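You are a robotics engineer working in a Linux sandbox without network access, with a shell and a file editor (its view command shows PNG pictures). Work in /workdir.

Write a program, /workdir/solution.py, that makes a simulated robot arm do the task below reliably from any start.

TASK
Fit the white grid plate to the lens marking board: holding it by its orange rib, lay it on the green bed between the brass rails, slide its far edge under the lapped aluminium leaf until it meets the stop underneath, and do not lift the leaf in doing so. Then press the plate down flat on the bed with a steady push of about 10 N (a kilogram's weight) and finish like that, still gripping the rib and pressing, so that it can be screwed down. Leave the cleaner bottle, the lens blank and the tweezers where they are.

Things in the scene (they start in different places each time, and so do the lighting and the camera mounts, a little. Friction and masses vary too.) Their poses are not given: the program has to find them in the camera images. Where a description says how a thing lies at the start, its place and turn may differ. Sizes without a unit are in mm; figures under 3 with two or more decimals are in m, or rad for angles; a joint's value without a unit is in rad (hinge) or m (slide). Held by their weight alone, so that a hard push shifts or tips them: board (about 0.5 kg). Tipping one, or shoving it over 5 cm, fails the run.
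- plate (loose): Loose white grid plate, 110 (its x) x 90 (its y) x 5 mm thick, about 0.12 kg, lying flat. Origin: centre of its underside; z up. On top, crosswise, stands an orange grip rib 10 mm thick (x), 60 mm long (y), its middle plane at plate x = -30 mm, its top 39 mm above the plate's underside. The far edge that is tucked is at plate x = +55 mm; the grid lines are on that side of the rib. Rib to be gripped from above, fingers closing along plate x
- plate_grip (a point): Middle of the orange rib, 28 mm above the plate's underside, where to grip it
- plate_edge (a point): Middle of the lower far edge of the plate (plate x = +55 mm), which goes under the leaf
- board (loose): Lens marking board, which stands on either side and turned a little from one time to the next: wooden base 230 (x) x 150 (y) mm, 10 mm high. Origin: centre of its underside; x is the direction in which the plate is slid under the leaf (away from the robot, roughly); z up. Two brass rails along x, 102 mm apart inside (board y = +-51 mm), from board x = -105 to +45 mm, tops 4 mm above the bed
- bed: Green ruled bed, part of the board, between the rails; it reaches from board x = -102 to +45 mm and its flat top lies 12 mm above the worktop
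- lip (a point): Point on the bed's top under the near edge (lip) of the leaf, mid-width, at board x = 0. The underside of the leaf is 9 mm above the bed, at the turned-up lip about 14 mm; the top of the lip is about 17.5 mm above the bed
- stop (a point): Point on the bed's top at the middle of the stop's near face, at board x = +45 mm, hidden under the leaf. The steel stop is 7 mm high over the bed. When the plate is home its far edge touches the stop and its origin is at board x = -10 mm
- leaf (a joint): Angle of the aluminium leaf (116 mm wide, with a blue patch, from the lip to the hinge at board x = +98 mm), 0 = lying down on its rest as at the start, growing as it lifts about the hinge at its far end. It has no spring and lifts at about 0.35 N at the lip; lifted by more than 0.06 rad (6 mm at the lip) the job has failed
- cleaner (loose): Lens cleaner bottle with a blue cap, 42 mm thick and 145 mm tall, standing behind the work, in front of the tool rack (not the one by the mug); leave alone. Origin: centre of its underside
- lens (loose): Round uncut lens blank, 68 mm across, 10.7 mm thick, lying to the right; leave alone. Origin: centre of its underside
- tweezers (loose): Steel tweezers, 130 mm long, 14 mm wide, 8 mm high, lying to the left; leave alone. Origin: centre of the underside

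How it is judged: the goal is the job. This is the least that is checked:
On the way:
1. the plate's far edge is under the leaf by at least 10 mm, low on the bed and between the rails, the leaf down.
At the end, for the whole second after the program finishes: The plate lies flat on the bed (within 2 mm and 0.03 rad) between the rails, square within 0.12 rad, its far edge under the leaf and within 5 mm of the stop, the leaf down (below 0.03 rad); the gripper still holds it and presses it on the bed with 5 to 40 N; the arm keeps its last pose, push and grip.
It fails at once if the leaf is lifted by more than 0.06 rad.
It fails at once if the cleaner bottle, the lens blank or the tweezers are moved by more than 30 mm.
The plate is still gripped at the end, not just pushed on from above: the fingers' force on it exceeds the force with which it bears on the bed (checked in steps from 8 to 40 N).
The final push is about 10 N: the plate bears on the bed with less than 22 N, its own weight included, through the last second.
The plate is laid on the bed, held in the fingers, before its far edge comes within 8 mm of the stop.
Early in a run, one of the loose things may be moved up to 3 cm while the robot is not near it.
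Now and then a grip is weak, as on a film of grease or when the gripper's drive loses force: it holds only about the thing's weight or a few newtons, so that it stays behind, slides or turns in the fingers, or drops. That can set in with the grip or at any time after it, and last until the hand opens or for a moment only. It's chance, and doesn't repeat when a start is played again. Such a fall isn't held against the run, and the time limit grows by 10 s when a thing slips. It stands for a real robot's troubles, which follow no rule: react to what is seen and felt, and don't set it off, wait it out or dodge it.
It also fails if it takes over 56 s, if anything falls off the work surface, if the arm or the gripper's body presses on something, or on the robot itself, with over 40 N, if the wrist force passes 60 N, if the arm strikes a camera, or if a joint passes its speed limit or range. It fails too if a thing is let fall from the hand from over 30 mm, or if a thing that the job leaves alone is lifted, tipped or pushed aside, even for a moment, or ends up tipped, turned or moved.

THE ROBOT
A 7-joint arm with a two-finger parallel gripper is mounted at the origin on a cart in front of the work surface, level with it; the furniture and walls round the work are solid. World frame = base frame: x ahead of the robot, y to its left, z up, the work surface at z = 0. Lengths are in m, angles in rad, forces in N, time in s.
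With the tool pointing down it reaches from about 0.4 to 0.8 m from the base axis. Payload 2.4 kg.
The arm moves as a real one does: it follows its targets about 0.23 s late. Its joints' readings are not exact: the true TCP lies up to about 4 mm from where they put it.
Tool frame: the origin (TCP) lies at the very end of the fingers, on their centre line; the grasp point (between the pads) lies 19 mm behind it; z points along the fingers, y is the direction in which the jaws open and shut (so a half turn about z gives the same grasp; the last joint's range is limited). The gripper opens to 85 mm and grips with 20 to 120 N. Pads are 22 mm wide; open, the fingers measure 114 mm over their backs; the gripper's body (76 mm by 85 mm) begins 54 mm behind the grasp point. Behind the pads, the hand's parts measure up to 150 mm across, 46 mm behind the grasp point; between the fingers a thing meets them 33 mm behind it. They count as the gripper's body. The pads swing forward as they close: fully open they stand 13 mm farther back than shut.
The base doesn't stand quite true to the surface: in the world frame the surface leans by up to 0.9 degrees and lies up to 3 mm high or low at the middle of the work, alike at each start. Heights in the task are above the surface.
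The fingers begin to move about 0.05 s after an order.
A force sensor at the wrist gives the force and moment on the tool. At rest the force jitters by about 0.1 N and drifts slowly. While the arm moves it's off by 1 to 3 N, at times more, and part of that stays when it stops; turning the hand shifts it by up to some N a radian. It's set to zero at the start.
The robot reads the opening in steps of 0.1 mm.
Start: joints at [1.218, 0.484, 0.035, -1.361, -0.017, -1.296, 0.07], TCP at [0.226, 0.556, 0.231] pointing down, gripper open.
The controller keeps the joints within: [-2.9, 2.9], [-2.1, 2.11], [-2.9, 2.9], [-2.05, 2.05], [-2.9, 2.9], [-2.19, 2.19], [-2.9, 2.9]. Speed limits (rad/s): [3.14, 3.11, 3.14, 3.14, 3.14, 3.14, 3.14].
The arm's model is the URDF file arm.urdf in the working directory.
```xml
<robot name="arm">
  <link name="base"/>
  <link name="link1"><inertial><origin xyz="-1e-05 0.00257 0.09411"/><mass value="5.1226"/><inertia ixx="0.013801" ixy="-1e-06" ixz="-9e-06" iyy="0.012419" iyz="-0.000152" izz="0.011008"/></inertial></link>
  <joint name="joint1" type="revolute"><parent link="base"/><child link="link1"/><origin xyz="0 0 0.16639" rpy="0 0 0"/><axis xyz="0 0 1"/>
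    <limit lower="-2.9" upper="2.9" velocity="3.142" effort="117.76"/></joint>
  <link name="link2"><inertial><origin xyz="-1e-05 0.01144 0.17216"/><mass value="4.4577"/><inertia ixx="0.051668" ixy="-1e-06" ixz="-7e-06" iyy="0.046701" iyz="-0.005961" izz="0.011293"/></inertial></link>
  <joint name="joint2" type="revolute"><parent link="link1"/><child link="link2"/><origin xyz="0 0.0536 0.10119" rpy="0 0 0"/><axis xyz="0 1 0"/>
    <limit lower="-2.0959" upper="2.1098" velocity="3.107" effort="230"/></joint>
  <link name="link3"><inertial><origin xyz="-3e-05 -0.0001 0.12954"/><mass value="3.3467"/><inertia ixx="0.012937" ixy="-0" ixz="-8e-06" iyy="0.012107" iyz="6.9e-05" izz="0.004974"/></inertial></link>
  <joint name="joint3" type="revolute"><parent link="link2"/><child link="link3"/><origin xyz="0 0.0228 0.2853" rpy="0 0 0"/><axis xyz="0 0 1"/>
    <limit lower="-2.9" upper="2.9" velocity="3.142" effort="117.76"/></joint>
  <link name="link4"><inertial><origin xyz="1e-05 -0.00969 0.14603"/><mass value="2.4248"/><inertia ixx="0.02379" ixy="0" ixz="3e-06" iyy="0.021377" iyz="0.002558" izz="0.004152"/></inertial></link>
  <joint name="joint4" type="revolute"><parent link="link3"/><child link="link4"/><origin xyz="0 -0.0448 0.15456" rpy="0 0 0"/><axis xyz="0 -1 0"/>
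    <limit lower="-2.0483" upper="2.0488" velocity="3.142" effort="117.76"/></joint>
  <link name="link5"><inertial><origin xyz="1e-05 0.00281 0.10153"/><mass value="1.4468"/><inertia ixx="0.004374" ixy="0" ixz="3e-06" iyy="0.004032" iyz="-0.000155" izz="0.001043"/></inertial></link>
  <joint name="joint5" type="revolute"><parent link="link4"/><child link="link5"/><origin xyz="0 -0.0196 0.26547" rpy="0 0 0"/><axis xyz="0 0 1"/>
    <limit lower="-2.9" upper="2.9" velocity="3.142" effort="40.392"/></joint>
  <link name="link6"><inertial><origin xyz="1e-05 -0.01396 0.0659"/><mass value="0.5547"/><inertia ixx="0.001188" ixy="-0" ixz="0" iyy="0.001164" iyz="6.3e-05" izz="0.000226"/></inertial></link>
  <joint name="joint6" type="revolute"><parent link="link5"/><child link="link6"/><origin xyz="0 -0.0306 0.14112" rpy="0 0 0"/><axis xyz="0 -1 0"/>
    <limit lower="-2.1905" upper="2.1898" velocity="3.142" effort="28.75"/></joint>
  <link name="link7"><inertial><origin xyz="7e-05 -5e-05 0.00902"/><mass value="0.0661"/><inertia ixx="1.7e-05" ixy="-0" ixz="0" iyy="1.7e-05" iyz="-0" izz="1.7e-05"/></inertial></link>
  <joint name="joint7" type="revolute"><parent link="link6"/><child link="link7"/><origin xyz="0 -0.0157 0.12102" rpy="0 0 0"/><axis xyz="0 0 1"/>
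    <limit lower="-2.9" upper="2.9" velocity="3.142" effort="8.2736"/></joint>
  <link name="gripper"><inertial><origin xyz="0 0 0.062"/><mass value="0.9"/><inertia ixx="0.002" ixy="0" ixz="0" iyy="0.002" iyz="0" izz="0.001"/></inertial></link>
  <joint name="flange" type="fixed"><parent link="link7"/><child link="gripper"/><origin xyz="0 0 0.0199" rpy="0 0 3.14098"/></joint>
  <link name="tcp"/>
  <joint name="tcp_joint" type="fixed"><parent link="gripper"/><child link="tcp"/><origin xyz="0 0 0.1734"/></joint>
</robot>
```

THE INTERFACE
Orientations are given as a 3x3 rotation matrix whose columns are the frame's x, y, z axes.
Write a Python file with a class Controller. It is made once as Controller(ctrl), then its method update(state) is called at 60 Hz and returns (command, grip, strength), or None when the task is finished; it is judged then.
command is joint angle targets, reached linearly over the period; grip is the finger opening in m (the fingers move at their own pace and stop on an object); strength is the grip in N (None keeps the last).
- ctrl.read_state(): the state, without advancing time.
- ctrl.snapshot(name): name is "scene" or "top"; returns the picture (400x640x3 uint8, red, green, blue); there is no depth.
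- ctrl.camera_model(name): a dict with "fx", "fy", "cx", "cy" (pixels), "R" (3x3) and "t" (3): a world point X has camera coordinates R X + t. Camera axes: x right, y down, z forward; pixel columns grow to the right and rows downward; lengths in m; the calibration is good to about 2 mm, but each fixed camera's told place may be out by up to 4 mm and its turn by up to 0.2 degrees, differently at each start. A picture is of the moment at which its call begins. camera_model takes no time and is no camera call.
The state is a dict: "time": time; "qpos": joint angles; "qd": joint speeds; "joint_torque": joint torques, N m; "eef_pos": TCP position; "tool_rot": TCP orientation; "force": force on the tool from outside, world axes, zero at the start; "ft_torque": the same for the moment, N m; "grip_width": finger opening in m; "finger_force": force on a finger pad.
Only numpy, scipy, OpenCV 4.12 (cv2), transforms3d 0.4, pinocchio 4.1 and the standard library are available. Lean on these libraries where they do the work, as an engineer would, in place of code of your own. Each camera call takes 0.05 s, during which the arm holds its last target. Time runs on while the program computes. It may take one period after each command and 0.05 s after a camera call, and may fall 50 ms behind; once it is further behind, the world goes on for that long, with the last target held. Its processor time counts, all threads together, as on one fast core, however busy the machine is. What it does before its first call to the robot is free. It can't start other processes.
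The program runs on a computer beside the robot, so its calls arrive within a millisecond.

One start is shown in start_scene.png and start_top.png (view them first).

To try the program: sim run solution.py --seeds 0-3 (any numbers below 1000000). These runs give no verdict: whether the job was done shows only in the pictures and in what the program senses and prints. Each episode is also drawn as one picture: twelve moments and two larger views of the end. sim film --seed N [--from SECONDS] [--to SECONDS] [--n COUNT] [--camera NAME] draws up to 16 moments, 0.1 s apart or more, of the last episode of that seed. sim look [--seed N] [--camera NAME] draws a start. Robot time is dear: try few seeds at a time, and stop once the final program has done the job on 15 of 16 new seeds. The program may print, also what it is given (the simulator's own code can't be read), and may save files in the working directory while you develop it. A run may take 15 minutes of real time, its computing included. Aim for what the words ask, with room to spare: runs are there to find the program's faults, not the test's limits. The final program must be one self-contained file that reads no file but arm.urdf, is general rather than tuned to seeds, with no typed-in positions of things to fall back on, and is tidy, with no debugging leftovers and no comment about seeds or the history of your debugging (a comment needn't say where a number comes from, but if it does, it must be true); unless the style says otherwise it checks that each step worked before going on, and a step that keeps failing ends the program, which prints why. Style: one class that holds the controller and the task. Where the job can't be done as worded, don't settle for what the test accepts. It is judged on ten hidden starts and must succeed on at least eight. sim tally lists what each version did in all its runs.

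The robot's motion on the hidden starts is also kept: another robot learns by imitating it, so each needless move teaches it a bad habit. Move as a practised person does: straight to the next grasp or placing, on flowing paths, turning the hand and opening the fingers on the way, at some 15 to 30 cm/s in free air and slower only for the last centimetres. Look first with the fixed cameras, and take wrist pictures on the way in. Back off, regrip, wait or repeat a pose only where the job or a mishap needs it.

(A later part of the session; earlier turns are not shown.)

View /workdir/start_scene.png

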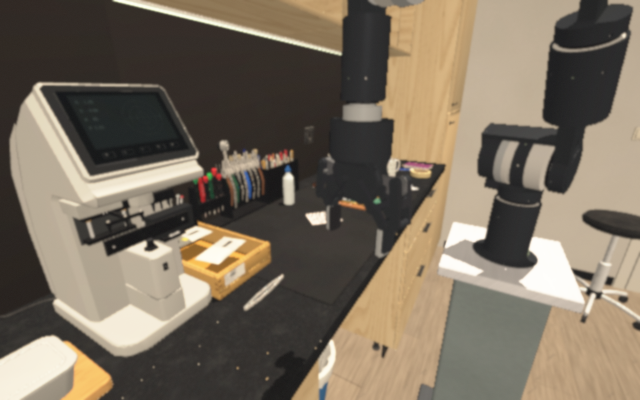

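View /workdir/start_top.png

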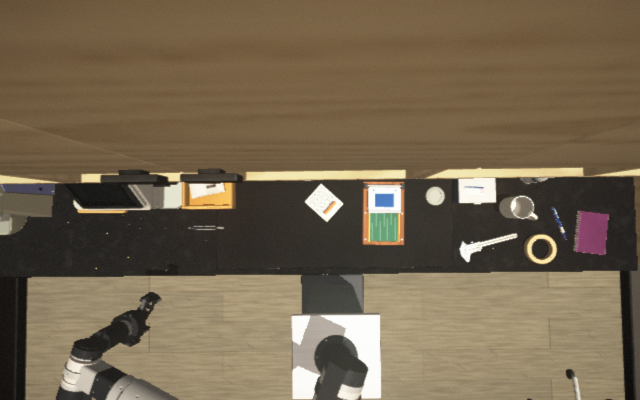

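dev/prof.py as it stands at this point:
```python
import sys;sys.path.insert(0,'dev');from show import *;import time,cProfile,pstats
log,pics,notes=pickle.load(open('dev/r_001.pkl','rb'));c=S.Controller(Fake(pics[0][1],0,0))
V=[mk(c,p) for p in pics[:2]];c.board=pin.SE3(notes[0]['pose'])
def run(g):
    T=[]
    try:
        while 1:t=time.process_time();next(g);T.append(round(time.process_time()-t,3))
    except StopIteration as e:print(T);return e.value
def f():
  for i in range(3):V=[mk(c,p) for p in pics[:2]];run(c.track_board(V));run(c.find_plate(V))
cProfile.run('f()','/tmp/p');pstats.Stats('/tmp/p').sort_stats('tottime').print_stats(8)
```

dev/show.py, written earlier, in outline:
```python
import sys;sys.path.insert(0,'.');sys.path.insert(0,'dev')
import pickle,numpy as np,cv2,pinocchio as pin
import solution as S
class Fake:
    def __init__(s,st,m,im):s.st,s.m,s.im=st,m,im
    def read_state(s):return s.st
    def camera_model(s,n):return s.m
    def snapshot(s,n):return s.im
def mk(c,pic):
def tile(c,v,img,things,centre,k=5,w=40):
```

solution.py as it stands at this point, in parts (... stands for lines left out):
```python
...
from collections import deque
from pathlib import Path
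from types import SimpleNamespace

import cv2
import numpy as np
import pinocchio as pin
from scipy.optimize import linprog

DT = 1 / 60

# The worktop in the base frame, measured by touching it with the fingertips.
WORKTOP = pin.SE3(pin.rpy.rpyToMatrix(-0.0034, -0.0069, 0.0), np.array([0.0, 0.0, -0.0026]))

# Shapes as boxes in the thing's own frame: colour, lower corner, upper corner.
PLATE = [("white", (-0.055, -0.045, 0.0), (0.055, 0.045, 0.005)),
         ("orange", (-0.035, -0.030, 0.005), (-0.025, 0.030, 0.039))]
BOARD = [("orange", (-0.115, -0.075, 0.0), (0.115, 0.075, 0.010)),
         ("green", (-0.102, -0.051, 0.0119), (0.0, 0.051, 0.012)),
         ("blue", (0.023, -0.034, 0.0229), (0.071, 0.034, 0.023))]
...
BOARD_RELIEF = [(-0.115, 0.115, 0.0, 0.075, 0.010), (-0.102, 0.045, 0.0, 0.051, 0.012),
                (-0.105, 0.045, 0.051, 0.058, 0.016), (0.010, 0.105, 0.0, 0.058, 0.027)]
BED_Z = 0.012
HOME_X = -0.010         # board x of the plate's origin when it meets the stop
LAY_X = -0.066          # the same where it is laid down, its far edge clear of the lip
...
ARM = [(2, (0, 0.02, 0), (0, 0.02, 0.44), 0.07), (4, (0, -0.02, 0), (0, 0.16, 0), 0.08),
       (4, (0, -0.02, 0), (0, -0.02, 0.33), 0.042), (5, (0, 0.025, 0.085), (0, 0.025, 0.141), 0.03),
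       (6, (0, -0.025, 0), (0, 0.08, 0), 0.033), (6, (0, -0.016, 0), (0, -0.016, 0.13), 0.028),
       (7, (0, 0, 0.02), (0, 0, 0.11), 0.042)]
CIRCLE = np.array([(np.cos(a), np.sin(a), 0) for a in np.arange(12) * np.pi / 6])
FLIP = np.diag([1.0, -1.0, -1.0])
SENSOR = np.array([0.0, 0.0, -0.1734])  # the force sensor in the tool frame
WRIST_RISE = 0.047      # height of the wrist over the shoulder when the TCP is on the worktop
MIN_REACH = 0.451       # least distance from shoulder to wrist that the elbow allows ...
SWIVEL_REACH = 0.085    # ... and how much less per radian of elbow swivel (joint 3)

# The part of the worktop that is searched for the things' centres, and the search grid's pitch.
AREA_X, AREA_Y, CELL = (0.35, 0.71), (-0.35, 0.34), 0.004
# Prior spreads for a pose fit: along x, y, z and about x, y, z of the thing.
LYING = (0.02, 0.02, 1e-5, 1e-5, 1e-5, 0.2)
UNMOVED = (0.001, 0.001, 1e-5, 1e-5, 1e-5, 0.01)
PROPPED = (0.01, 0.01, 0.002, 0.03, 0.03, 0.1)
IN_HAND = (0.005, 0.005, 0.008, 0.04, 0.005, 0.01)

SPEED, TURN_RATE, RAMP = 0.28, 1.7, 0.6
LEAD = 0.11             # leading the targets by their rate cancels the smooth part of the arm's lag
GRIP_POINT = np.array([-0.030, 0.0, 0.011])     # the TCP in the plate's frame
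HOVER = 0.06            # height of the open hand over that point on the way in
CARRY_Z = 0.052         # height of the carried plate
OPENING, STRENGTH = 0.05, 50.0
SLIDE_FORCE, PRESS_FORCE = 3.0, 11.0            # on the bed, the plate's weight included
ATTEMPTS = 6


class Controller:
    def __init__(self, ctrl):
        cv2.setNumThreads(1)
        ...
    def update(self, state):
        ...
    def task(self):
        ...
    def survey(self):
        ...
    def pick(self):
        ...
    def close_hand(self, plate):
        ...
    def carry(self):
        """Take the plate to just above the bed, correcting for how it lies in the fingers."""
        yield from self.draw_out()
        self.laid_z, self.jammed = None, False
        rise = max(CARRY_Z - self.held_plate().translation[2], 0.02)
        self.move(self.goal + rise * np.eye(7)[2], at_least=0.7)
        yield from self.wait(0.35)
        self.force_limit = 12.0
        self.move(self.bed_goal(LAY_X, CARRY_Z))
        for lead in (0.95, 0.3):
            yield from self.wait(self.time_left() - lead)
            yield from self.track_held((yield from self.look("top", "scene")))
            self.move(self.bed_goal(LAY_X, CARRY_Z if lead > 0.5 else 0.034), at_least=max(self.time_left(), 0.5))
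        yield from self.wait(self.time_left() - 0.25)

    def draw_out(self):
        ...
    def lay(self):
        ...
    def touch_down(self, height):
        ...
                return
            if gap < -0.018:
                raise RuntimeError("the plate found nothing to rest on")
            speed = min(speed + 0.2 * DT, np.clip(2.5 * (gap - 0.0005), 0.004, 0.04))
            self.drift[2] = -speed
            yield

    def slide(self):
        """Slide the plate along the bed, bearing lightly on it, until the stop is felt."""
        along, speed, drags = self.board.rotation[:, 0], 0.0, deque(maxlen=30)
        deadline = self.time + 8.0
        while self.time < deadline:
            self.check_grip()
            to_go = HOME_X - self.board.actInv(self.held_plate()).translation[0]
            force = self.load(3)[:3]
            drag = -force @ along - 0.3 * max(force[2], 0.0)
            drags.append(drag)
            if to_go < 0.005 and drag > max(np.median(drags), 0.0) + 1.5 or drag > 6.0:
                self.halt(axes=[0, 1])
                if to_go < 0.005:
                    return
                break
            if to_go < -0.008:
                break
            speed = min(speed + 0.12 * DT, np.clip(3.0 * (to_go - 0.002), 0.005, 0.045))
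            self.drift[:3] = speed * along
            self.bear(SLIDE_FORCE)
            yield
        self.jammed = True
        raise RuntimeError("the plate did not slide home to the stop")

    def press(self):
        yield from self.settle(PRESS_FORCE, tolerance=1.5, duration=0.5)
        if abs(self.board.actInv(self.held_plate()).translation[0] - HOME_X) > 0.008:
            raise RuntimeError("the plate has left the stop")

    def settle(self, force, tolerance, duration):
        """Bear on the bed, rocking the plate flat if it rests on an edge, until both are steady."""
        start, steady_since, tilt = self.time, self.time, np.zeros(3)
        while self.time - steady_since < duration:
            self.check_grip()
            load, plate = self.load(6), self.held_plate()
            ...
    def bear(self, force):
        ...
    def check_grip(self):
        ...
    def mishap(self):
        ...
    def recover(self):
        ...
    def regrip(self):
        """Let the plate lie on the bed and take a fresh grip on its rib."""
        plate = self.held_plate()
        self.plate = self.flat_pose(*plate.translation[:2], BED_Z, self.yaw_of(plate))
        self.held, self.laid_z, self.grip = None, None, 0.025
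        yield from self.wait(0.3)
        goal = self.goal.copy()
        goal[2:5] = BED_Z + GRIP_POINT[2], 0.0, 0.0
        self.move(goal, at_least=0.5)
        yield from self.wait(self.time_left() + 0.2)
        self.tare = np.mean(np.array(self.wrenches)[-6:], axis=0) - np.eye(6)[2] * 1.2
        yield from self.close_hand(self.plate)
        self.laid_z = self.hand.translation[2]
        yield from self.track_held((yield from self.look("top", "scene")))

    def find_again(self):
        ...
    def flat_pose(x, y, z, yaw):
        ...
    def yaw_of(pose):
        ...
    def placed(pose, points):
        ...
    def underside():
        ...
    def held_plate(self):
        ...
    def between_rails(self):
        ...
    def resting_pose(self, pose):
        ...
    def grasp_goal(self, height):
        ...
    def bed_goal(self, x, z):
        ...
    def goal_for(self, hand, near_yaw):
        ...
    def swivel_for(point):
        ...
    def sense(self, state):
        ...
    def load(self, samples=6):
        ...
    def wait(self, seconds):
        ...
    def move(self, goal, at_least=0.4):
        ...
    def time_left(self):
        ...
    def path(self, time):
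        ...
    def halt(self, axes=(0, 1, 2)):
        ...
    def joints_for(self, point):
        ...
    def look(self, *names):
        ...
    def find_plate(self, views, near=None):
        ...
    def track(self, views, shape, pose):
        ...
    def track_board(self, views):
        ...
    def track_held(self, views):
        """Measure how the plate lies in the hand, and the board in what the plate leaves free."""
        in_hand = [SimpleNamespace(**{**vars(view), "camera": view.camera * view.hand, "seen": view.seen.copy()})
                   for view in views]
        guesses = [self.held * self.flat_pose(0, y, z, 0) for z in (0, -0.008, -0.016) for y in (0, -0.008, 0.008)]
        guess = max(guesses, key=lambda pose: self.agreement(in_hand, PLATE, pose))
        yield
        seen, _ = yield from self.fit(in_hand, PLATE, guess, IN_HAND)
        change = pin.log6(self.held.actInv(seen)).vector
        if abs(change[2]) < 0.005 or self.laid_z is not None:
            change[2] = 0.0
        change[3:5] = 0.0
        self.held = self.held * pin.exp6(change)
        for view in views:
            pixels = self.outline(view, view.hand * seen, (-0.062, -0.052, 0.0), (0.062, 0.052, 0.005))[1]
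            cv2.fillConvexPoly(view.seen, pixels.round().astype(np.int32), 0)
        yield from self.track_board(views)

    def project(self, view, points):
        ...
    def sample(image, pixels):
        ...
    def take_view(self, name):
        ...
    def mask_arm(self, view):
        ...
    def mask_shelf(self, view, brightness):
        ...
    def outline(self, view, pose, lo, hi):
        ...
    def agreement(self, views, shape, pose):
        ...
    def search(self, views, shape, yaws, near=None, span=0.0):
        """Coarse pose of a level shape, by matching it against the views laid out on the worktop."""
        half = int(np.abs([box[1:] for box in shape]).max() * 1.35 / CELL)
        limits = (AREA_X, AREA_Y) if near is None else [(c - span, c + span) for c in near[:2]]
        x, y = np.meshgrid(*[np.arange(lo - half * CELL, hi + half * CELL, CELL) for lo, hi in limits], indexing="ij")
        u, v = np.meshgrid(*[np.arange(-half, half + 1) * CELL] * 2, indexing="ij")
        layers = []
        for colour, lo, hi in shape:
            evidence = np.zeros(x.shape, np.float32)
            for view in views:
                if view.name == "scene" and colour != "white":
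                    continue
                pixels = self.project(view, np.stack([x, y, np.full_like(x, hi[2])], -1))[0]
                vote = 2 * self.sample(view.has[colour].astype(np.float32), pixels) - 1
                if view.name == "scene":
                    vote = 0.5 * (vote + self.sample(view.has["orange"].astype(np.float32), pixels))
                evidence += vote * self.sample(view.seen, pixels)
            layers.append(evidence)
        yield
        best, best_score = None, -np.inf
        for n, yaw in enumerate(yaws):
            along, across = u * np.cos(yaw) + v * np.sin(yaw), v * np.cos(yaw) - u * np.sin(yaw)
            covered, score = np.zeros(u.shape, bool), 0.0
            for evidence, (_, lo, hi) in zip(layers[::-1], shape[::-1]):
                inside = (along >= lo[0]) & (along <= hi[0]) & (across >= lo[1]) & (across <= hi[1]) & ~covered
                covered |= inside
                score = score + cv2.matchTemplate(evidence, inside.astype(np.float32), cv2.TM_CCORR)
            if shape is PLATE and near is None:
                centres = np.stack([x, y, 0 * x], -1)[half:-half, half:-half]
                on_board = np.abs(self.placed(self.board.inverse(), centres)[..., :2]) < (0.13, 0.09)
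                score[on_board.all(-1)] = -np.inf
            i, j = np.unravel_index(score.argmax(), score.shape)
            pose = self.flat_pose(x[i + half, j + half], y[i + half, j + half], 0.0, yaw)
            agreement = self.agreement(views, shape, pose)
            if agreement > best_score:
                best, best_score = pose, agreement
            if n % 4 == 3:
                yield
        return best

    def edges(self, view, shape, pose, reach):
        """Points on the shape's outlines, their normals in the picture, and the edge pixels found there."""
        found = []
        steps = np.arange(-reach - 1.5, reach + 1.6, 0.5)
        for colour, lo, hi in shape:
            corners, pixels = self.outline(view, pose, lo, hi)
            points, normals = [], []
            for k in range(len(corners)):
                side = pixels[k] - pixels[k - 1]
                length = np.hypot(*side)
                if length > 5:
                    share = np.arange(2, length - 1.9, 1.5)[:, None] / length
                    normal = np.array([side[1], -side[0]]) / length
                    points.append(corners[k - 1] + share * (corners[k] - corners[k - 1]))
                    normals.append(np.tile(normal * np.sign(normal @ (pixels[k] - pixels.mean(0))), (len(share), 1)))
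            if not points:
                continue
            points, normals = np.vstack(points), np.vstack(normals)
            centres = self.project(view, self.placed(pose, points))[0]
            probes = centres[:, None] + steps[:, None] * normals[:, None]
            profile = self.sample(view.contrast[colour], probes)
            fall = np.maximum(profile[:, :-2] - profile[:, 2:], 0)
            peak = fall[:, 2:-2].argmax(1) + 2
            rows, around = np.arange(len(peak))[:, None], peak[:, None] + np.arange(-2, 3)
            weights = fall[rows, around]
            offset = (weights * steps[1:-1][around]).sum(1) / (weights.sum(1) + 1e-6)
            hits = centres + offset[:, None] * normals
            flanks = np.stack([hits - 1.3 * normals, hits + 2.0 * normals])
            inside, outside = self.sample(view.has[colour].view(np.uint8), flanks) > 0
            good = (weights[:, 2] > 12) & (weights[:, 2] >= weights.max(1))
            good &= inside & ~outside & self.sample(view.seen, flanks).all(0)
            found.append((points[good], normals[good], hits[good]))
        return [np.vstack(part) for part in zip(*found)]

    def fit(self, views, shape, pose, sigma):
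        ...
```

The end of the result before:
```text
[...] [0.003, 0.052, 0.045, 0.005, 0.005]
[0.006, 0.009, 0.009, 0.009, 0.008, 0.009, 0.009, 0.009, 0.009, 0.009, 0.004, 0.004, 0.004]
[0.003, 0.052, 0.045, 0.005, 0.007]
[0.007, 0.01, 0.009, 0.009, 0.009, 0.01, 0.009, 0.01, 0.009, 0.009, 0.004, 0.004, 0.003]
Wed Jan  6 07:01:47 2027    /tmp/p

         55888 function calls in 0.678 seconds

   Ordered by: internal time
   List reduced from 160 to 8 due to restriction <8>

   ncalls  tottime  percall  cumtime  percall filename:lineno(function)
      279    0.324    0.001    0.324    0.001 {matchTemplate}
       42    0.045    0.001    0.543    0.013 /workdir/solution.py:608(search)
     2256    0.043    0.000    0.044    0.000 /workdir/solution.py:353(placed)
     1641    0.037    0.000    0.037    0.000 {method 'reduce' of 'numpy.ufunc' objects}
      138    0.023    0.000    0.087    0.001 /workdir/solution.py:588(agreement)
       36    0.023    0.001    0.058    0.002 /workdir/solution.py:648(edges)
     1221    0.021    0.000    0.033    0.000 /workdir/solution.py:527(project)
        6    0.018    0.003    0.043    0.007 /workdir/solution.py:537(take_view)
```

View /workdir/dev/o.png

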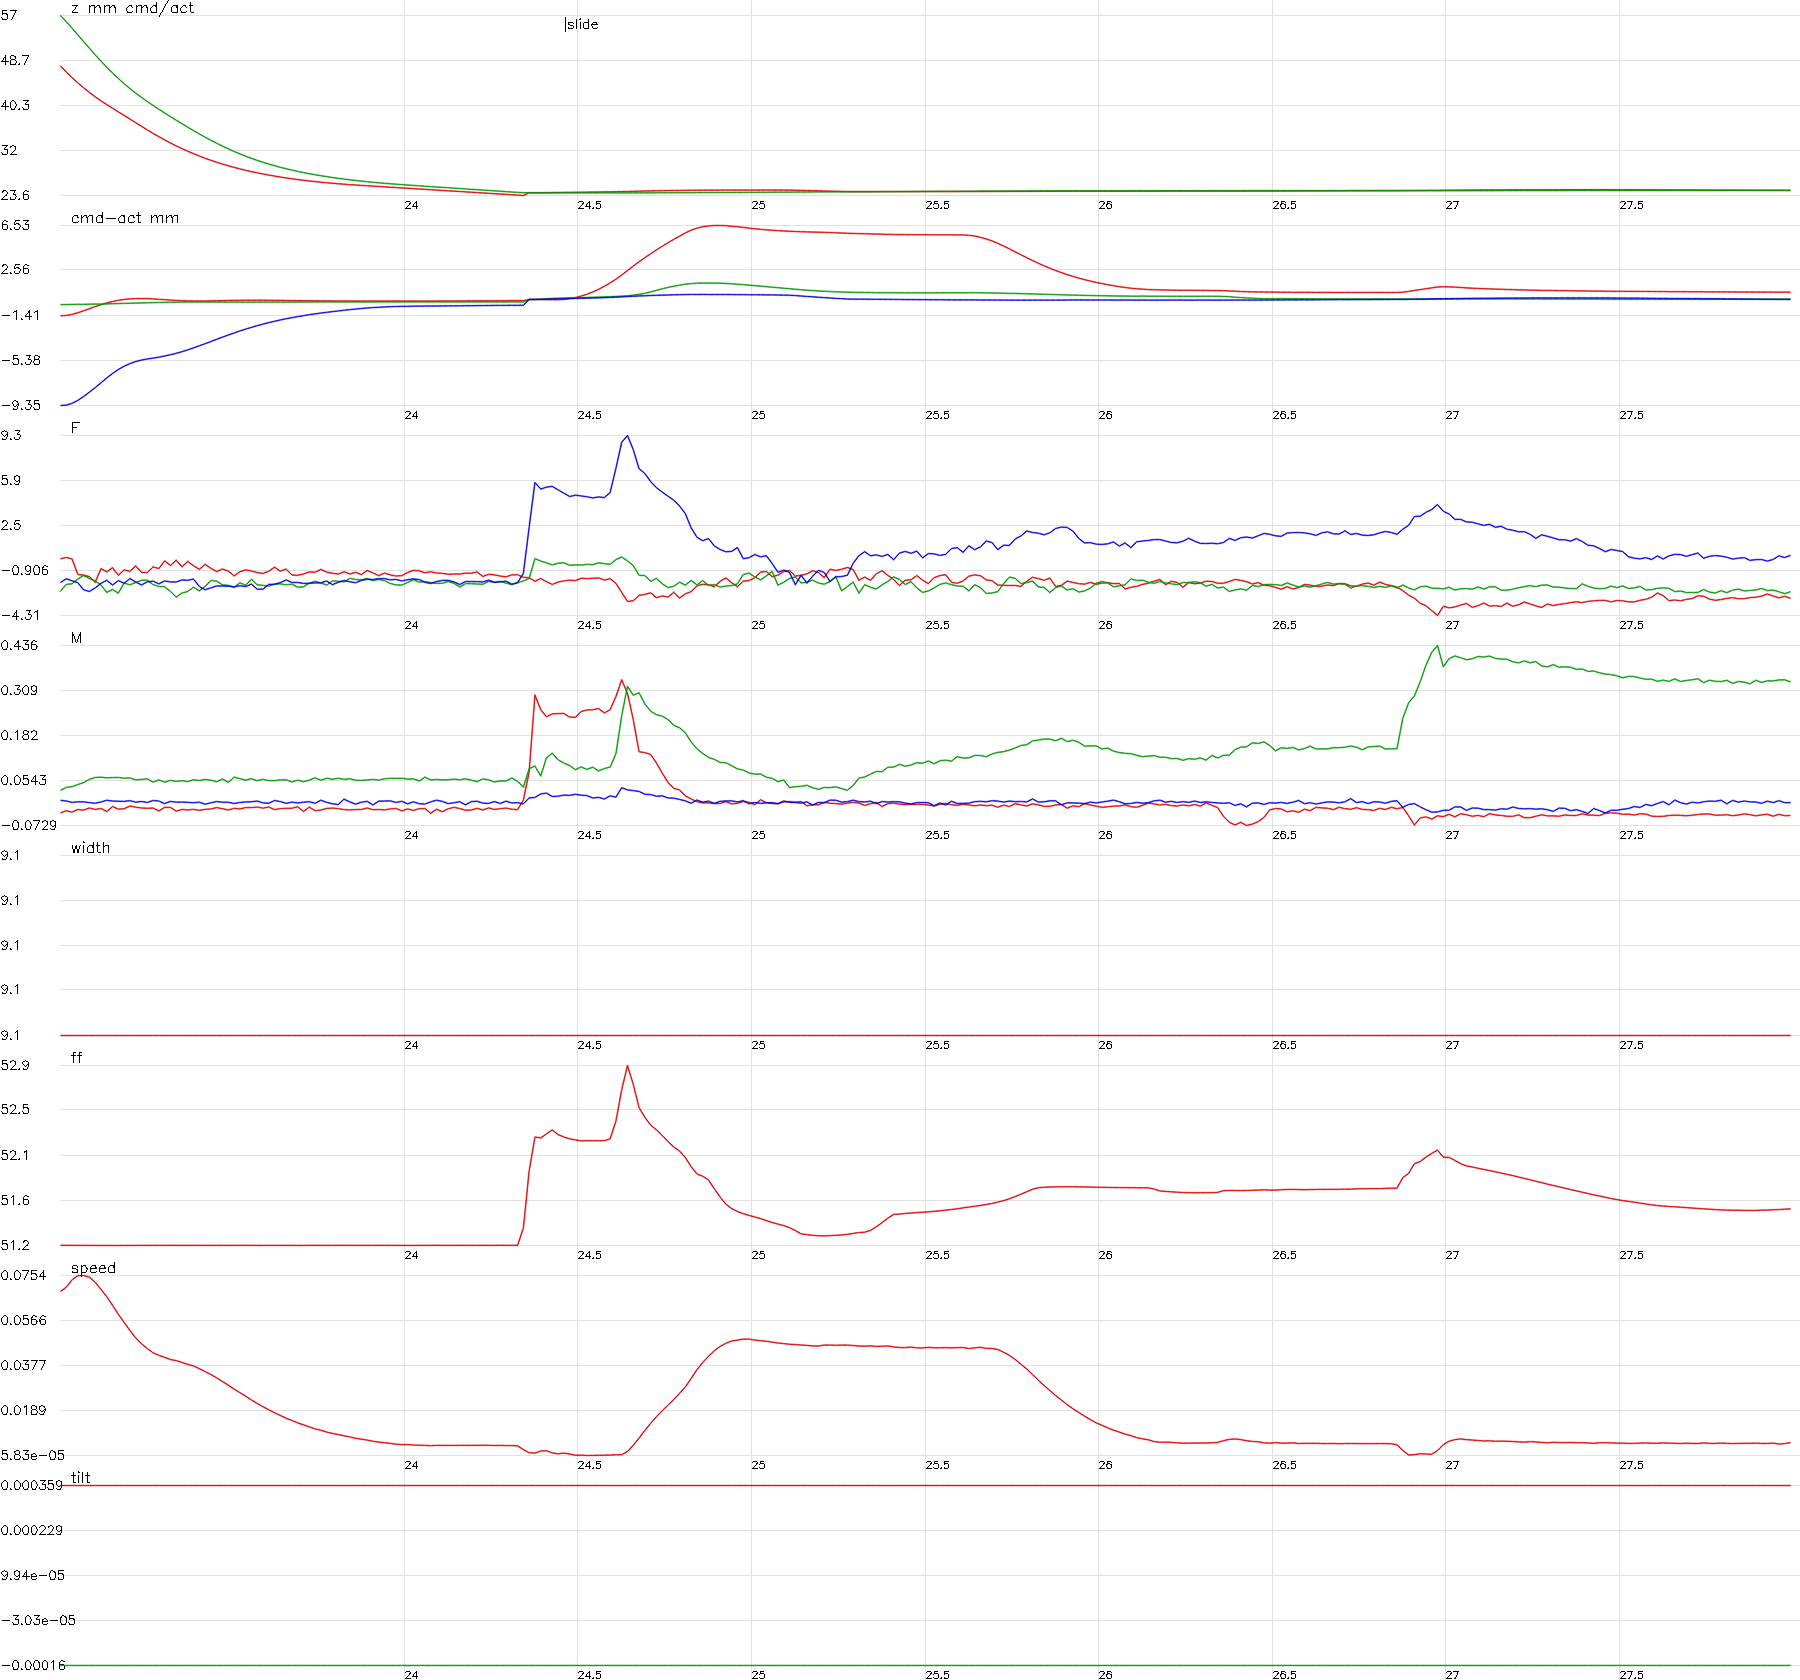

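```bash
cd /workdir; python - <<'E'
s=open('solution.py').read()
s=s.replace("score = score + cv2.matchTemplate(evidence, inside.astype(np.float32), cv2.TM_CCORR)","score = score + cv2.filter2D(evidence, -1, inside.astype(np.float32))[half:-half, half:-half]")
s=s.replace("if n % 4 == 3:","if n % 3 == 2:")
open('solution.py','w').write(s)
E
python dev/prof.py | head -3
cat > dev/bloom.py <<'E'
import sys,glob;sys.path.insert(0,'dev');from show import *
def run(g):
    try:
        while 1:next(g)
    except StopIteration as e:return e.value
for f in sorted(glob.glob('dev/[gh]_*.pkl')):
    d=pickle.load(open(f,'rb'));c=S.Controller(Fake(d['state'],0,0))
    V=[mk(c,(n,d['state'],d[n+'_m'],d[n])) for n in('top','scene')]
    c.board,_=run(c.fit(V,S.BOARD,run(c.search(V[:1],S.BOARD,np.arange(-.6,.61,.1))),S.LYING));run(c.find_plate(V))
    row=''
    for v in V:
        for sh,p in((S.PLATE,c.plate),(S.BOARD,c.board)):
            for b in sh:
                P,N,H=c.edges(v,[b],p,2)
                r=((H-c.project(v,c.placed(p,P))[0])*N).sum(1) if len(P) else [0]
                row+=' %5.2f(%3d)'%(np.median(r),len(P))
        row+=' |'
    print(f[4:8],row,round(c.plate_evidence),c.plate.translation[:2].round(3),round(c.yaw_of(c.plate),2))
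E
python dev/bloom.py
```

```text
[0.003, 0.069, 0.069, 0.03, 0.005, 0.005]
[0.006, 0.057, 0.055, 0.057, 0.057, 0.056, 0.057, 0.055, 0.059, 0.055, 0.054, 0.054, 0.054, 0.004, 0.004, 0.003]
[0.003, 0.067, 0.067, 0.029, 0.005, 0.005]
g_00   0.37( 64) -0.05( 18)  0.04( 90) -0.30( 67) -0.28( 21) |  0.67( 34) -0.03(  6) -0.34( 77) -0.02( 53) -0.64( 24) | 157 [ 0.517 -0.018] -2.78
g_01   0.18( 64) -0.02( 18) -0.02(105) -0.24( 68) -0.20( 36) |  0.04( 43) -0.45( 26) -0.00( 28)  0.01( 27) -0.57( 11) | 196 [0.447 0.113] -0.35
g_02   0.43( 64) -0.60( 18)  0.16(127) -0.59( 66) -0.28( 34) |  0.41( 43) -0.96( 27)  0.10( 33) -0.58(  2) -0.99(  6) | 158 [0.419 0.157] -0.8
g_03   0.39( 64) -0.40( 18)  0.02(101) -0.15( 67) -0.20( 34) |  0.79( 44)  0.00(  0) -0.02( 23) -0.01( 25) -0.51(  9) | 136 [0.516 0.134] 1.28
g_04   0.41( 66) -0.48(  9)  0.33(107) -0.44( 68) -0.17( 36) |  1.00( 27) -0.01( 13) -0.19( 72) -0.49( 43) -1.02( 17) | 170 [ 0.519 -0.184] 2.49
g_05   0.36( 64) -0.72( 18)  0.12(127) -0.25( 66) -0.18( 34) |  0.46( 49) -0.43( 31) -0.01( 25)  1.58(  3) -0.41( 10) | 180 [0.481 0.296] 1.99
g_06   0.20( 64) -0.89( 18)  0.13(126) -0.22( 67)  0.01( 34) |  1.00( 15)  0.35(  8) -0.07( 78) -0.57( 45) -0.61( 19) | 149 [ 0.57  -0.259] 1.95
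g_07   0.24( 66) -0.59( 18) -0.09(102) -0.23( 52) -0.03( 34) |  0.70( 49) -0.40( 26) -0.02( 32) -0.18(  2) -0.60(  7) | 167 [0.475 0.171] -1.67
g_08   0.42( 64) -0.42( 12)  0.31(127) -0.25( 68) -0.13( 35) |  0.51( 11)  0.00(  0) -0.04( 81) -0.73( 58) -0.76( 24) | 92 [ 0.522 -0.211] 0.51
g_09   0.06( 36) -0.34( 11)  0.12( 99) -0.37( 67) -0.14( 34) |  0.51( 33)  0.02( 24)  0.01( 33) -0.96( 27) -0.60(  3) | 126 [0.657 0.051] -0.51
g_10   0.18( 64) -0.84( 18)  0.05(121) -0.35( 57) -0.22( 34) |  0.73(  3)  0.00(  0) -0.43( 85) -1.00( 51) -0.55( 23) | 104 [ 0.474 -0.258] 0.95
g_11   0.21( 66) -0.45( 18)  0.03(129) -0.38( 68) -0.21( 36) |  0.38( 51) -0.49( 17) -0.01( 28)  0.00(  0) -0.76(  8) | 174 [0.509 0.2  ] -2.75
h_20   0.07( 38) -0.59( 18)  0.06(113) -0.31( 68)  0.04( 34) |  0.49( 20) -0.15( 20)  0.03( 53) -0.74( 24) -0.39( 16) | 162 [ 0.611 -0.193] -0.79
h_23   0.09( 52) -0.19( 18)  0.02( 87) -0.15( 65) -0.09( 21) |  0.59( 13) -0.14( 15) -0.02( 73) -0.90( 52) -0.55( 23) | 160 [ 0.6  -0.29] -1.46
h_30   0.18( 64) -0.46( 18) -0.08(128) -0.18( 68) -0.05( 34) |  0.24(  7)  0.00(  0) -0.01( 84) -0.44( 57) -0.51( 29) | 88 [ 0.585 -0.294] -3.07
h_37   0.14( 38) -0.20( 16)  0.07( 90) -0.21( 66) -0.01( 23) |  0.62( 27) -0.55( 24) -0.02( 14)  0.00(  0)  0.00(  0) | 112 [0.625 0.094] -1.55
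h_41  -0.02( 32) -1.74(  1) -0.02(127) -0.16( 68) -0.25( 35) |  1.43( 13)  1.00(  7) -0.28( 72) -0.59( 46) -0.89( 15) | 91 [ 0.644 -0.224] 2.24
h_47   0.00( 29)  0.00(  0)  0.13(127) -0.27( 68) -0.09( 36) |  1.07(  9)  0.00(  0) -0.51( 80) -0.87( 47) -0.56( 17) | 50 [ 0.668 -0.081] 2.01
h_58   0.07( 43) -0.45( 18) -0.02( 95) -0.11( 67) -0.08( 34) |  0.42( 19) -1.01(  5) -0.05( 62) -0.48( 22) -0.43(  9) | 125 [ 0.6   -0.175] -1.81
h_60   0.02( 36)  0.00(  0) -0.04(131) -0.45( 68) -0.18( 36) |  0.17( 50) -0.31( 15) -0.01( 23)  0.00(  0) -0.59(  5) | 126 [0.635 0.221] -2.55
h_70   0.14( 64) -0.20( 18)  0.02(105) -0.01( 68) -0.05( 35) |  0.58( 30) -0.47( 11)  0.00( 76) -0.96( 55) -0.47( 26) | 154 [ 0.467 -0.1  ] -2.54
```

```bash
cd /workdir; python - <<'E'
s=open('solution.py').read()
def rep(a,b):
    global s
    assert s.count(a)==1,(s.count(a),a);s=s.replace(a,b)
rep("from scipy.optimize import linprog\n","from scipy.optimize import linprog\nfrom scipy.signal import fftconvolve\n")
rep("score + cv2.filter2D(evidence, -1, inside.astype(np.float32))[half:-half, half:-half]","score + fftconvolve(evidence, inside[::-1, ::-1].astype(np.float32), \"valid\")")
rep("# Prior spreads","""# Pixels by which white bleeds over an edge in each camera, and which way that moves each colour's outline.
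BLEED, BLEED_SIGN = {"top": 0.25, "scene": 0.55}, {"white": 1, "orange": 0, "green": -1, "blue": -1}
# Prior spreads""")
rep("            found.append((points[good], normals[good], hits[good]))","            hits -= BLEED[view.name] * BLEED_SIGN[colour] * normals\n            found.append((points[good], normals[good], hits[good]))")
a=s.index("    def slide(self)");b=s.index("    def press(self)")
s=s[:a]+'''    def slide(self):
        """Slide the plate along the bed, bearing lightly on it, until the stop is felt.

        The board skids at 2 N or so, and a force that small shows best as a step in the wrist's moment.
        """
        along, across = self.board.rotation.T[:2]
        speed, deadline = 0.0, self.time + 8.0
        while True:
            self.check_grip()
            to_go = HOME_X - self.board.actInv(self.held_plate()).translation[0]
            moments = np.array(self.wrenches)[:, 3:] @ across
            if to_go < 0.0035 and speed > 0.003 and moments[-1] > moments[-15:-4].max() + 0.06:
                self.halt(axes=[0, 1])
                return
            force = self.load(3)[:3]
            if to_go < -0.004 or -force @ along > 5.0 + 0.5 * force[2] or self.time > deadline:
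                break
            speed = min(speed + 0.12 * DT, np.clip(3.0 * (to_go - 0.001), 0.005, 0.05))
            self.drift[:3] = speed * along
            self.bear(SLIDE_FORCE)
            yield
        self.halt(axes=[0, 1])
        before = self.board
        yield from self.track_board((yield from self.look("top", "scene")))
        pushed_along = to_go < 0.0035 and before.actInv(self.board).translation[0] > 0.001
        if not pushed_along:
            self.jammed = True
            raise RuntimeError("the plate did not slide home to the stop")

'''+s[b:]
rep("""        yield from self.track_held((yield from self.look("top", "scene")))

    def find_again""","""        if self.board.actInv(self.plate).translation[0] < LAY_X + 0.008:
            yield from self.track_held((yield from self.look("top", "scene")))

    def find_again""")
rep("abs(change[2]) < 0.005 or","change[2] > -0.007 or")
rep("SLIDE_FORCE, PRESS_FORCE = 3.0, 11.0","SLIDE_FORCE, PRESS_FORCE = 2.5, 11.0")
open('solution.py','w').write(s)
E
python dev/prof.py | head -2; python dev/bloom.py | cut -c1-5,125-; dev/go 3-6
```

```text
[0.002, 0.009, 0.008, 0.009, 0.005, 0.005]
[0.006, 0.01, 0.009, 0.009, 0.009, 0.009, 0.009, 0.009, 0.009, 0.009, 0.009, 0.008, 0.009, 0.004, 0.003, 0.003]
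g_00 [ 0.518 -0.018] -2.78
g_01 [0.447 0.113] -0.35
g_02 [0.419 0.157] -0.81
g_03 [0.516 0.133] 1.28
g_04 [ 0.518 -0.184] 2.49
g_05 [0.481 0.296] 1.99
g_06 [ 0.57  -0.259] 1.96
g_07 [0.475 0.171] -1.67
g_08  0.522 -0.211] 0.52
g_09 [0.658 0.051] -0.51
g_10 [ 0.474 -0.258] 0.95
g_11 [0.509 0.2  ] -2.75
h_20 [ 0.612 -0.193] -0.78
h_23 [ 0.601 -0.29 ] -1.45
h_30  0.585 -0.294] -3.07
h_37 [0.626 0.094] -1.56
h_41  0.646 -0.224] 2.24
h_47  0.669 -0.081] 2.01
h_58 [ 0.601 -0.175] -1.81
h_60 [0.636 0.221] -2.55
h_70 [ 0.467 -0.1  ] -2.54
seed 3: ran (12.77 s, 0.41 s of it while the program computed)
  peaks (forces smoothed over 0.04 s; joint_speed as a share of its limit): {'wrist_N': 11.25, 'joint_speed': 0.25}
  printed:
      slow 3.77 0.067 ['look']
      held 5.2 [-4.7 -1.8 -1.5  1.1  0.  -1.4] [ 0.6  0.5  1.6 20.2]
      held 5.9 [  1.5  -3.4  -5.  -36.6  -0.3  -0.4] [ 1.1  0.7  1.8 24.9]
      stop at [-10.9  -0.1  12. ] laid 23.6
    Plate home and pressed with 12.1 N at 11.0 s.
    /workdir/dev/r_002.pkl slow 0.000 F [-4.32  1.34 12.05  0.22  0.68  0.  ]
seed 4: ran (14.18 s, 0.05 s of it while the program computed)
  peaks (forces smoothed over 0.04 s; joint_speed as a share of its limit): {'wrist_N': 9.98, 'joint_speed': 0.69}
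  printed:
      slow 0.02 0.214 ['look']
      slow 0.15 0.081 ['look']
      slow 3.47 0.065 ['look']
      slow 4.73 0.06 ['look']
      slow 4.82 0.094 ['look']
      held 7.0 [-3.4 -0.2 -1.6 25.  -0.4 -1.3] [ 2.5  0.6  1.4 15.4]
      held 7.7 [-1.6 -5.4 -0.2 19.8  0.4 -0.4] [ 1.1  0.4  1.3 22.6]
      stop at [-9.4  0.  12.2] laid 24.2
    Plate home and pressed with 10.0 N at 12.8 s.
    /workdir/dev/r_003.pkl slow 0.000 F [-4.93  1.05 10.04  0.23  0.77  0.03]
seed 5: ran (12.23 s)
  peaks (forces smoothed over 0.04 s; joint_speed as a share of its limit): {'wrist_N': 10.04, 'joint_speed': 0.22}
  printed:
      slow 0.02 0.128 ['look']
      slow 1.93 0.085 ['look']
      held 5.5 [-2.7 -1.7 -1.5 11.7  0.1  0.6] [ 0.5  0.5  1.8 17.9]
      held 6.2 [-1.7 -0.8 -0.3 20.5  0.3 -0.8] [ 0.7  0.8  2.  25. ]
      stop at [-11.3   0.   12.3] laid 23.9
    Plate home and pressed with 10.2 N at 10.8 s.
    /workdir/dev/r_004.pkl slow 0.000 F [-4.2   0.53 10.24 -0.04  0.58 -0.02]
seed 6: ran (14.25 s)
  peaks (forces smoothed over 0.04 s; joint_speed as a share of its limit): {'wrist_N': 11.15, 'joint_speed': 0.54}
  printed:
      slow 0.02 0.154 ['look']
      slow 0.1 0.071 ['look']
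      slow 5.0 0.07 ['look']
      slow 5.08 0.189 ['look']
      held 7.3 [-3.  -4.3 -1.7 17.1 -0.5 -1.4] [ 0.7  0.6  1.4 15.5]
      held 8.0 [ 1.4 -1.8 -1.3 18.3  0.5  6.3] [ 1.   0.4  1.3 21.4]
      stop at [-11.8   0.1  12.5] laid 24.3
    Plate home and pressed with 10.7 N at 12.8 s.
    /workdir/dev/r_005.pkl slow 0.000 F [-3.59 -1.07 10.69 -0.12  0.5  -0.03]
seed 3 drawn, picture: /workdir/pics/film_32_3.png
seed 4 drawn, picture: /workdir/pics/film_32_4.png
seed 5 drawn, picture: /workdir/pics/film_32_5.png
seed 6 drawn, picture: /workdir/pics/film_32_6.png
4 run
```

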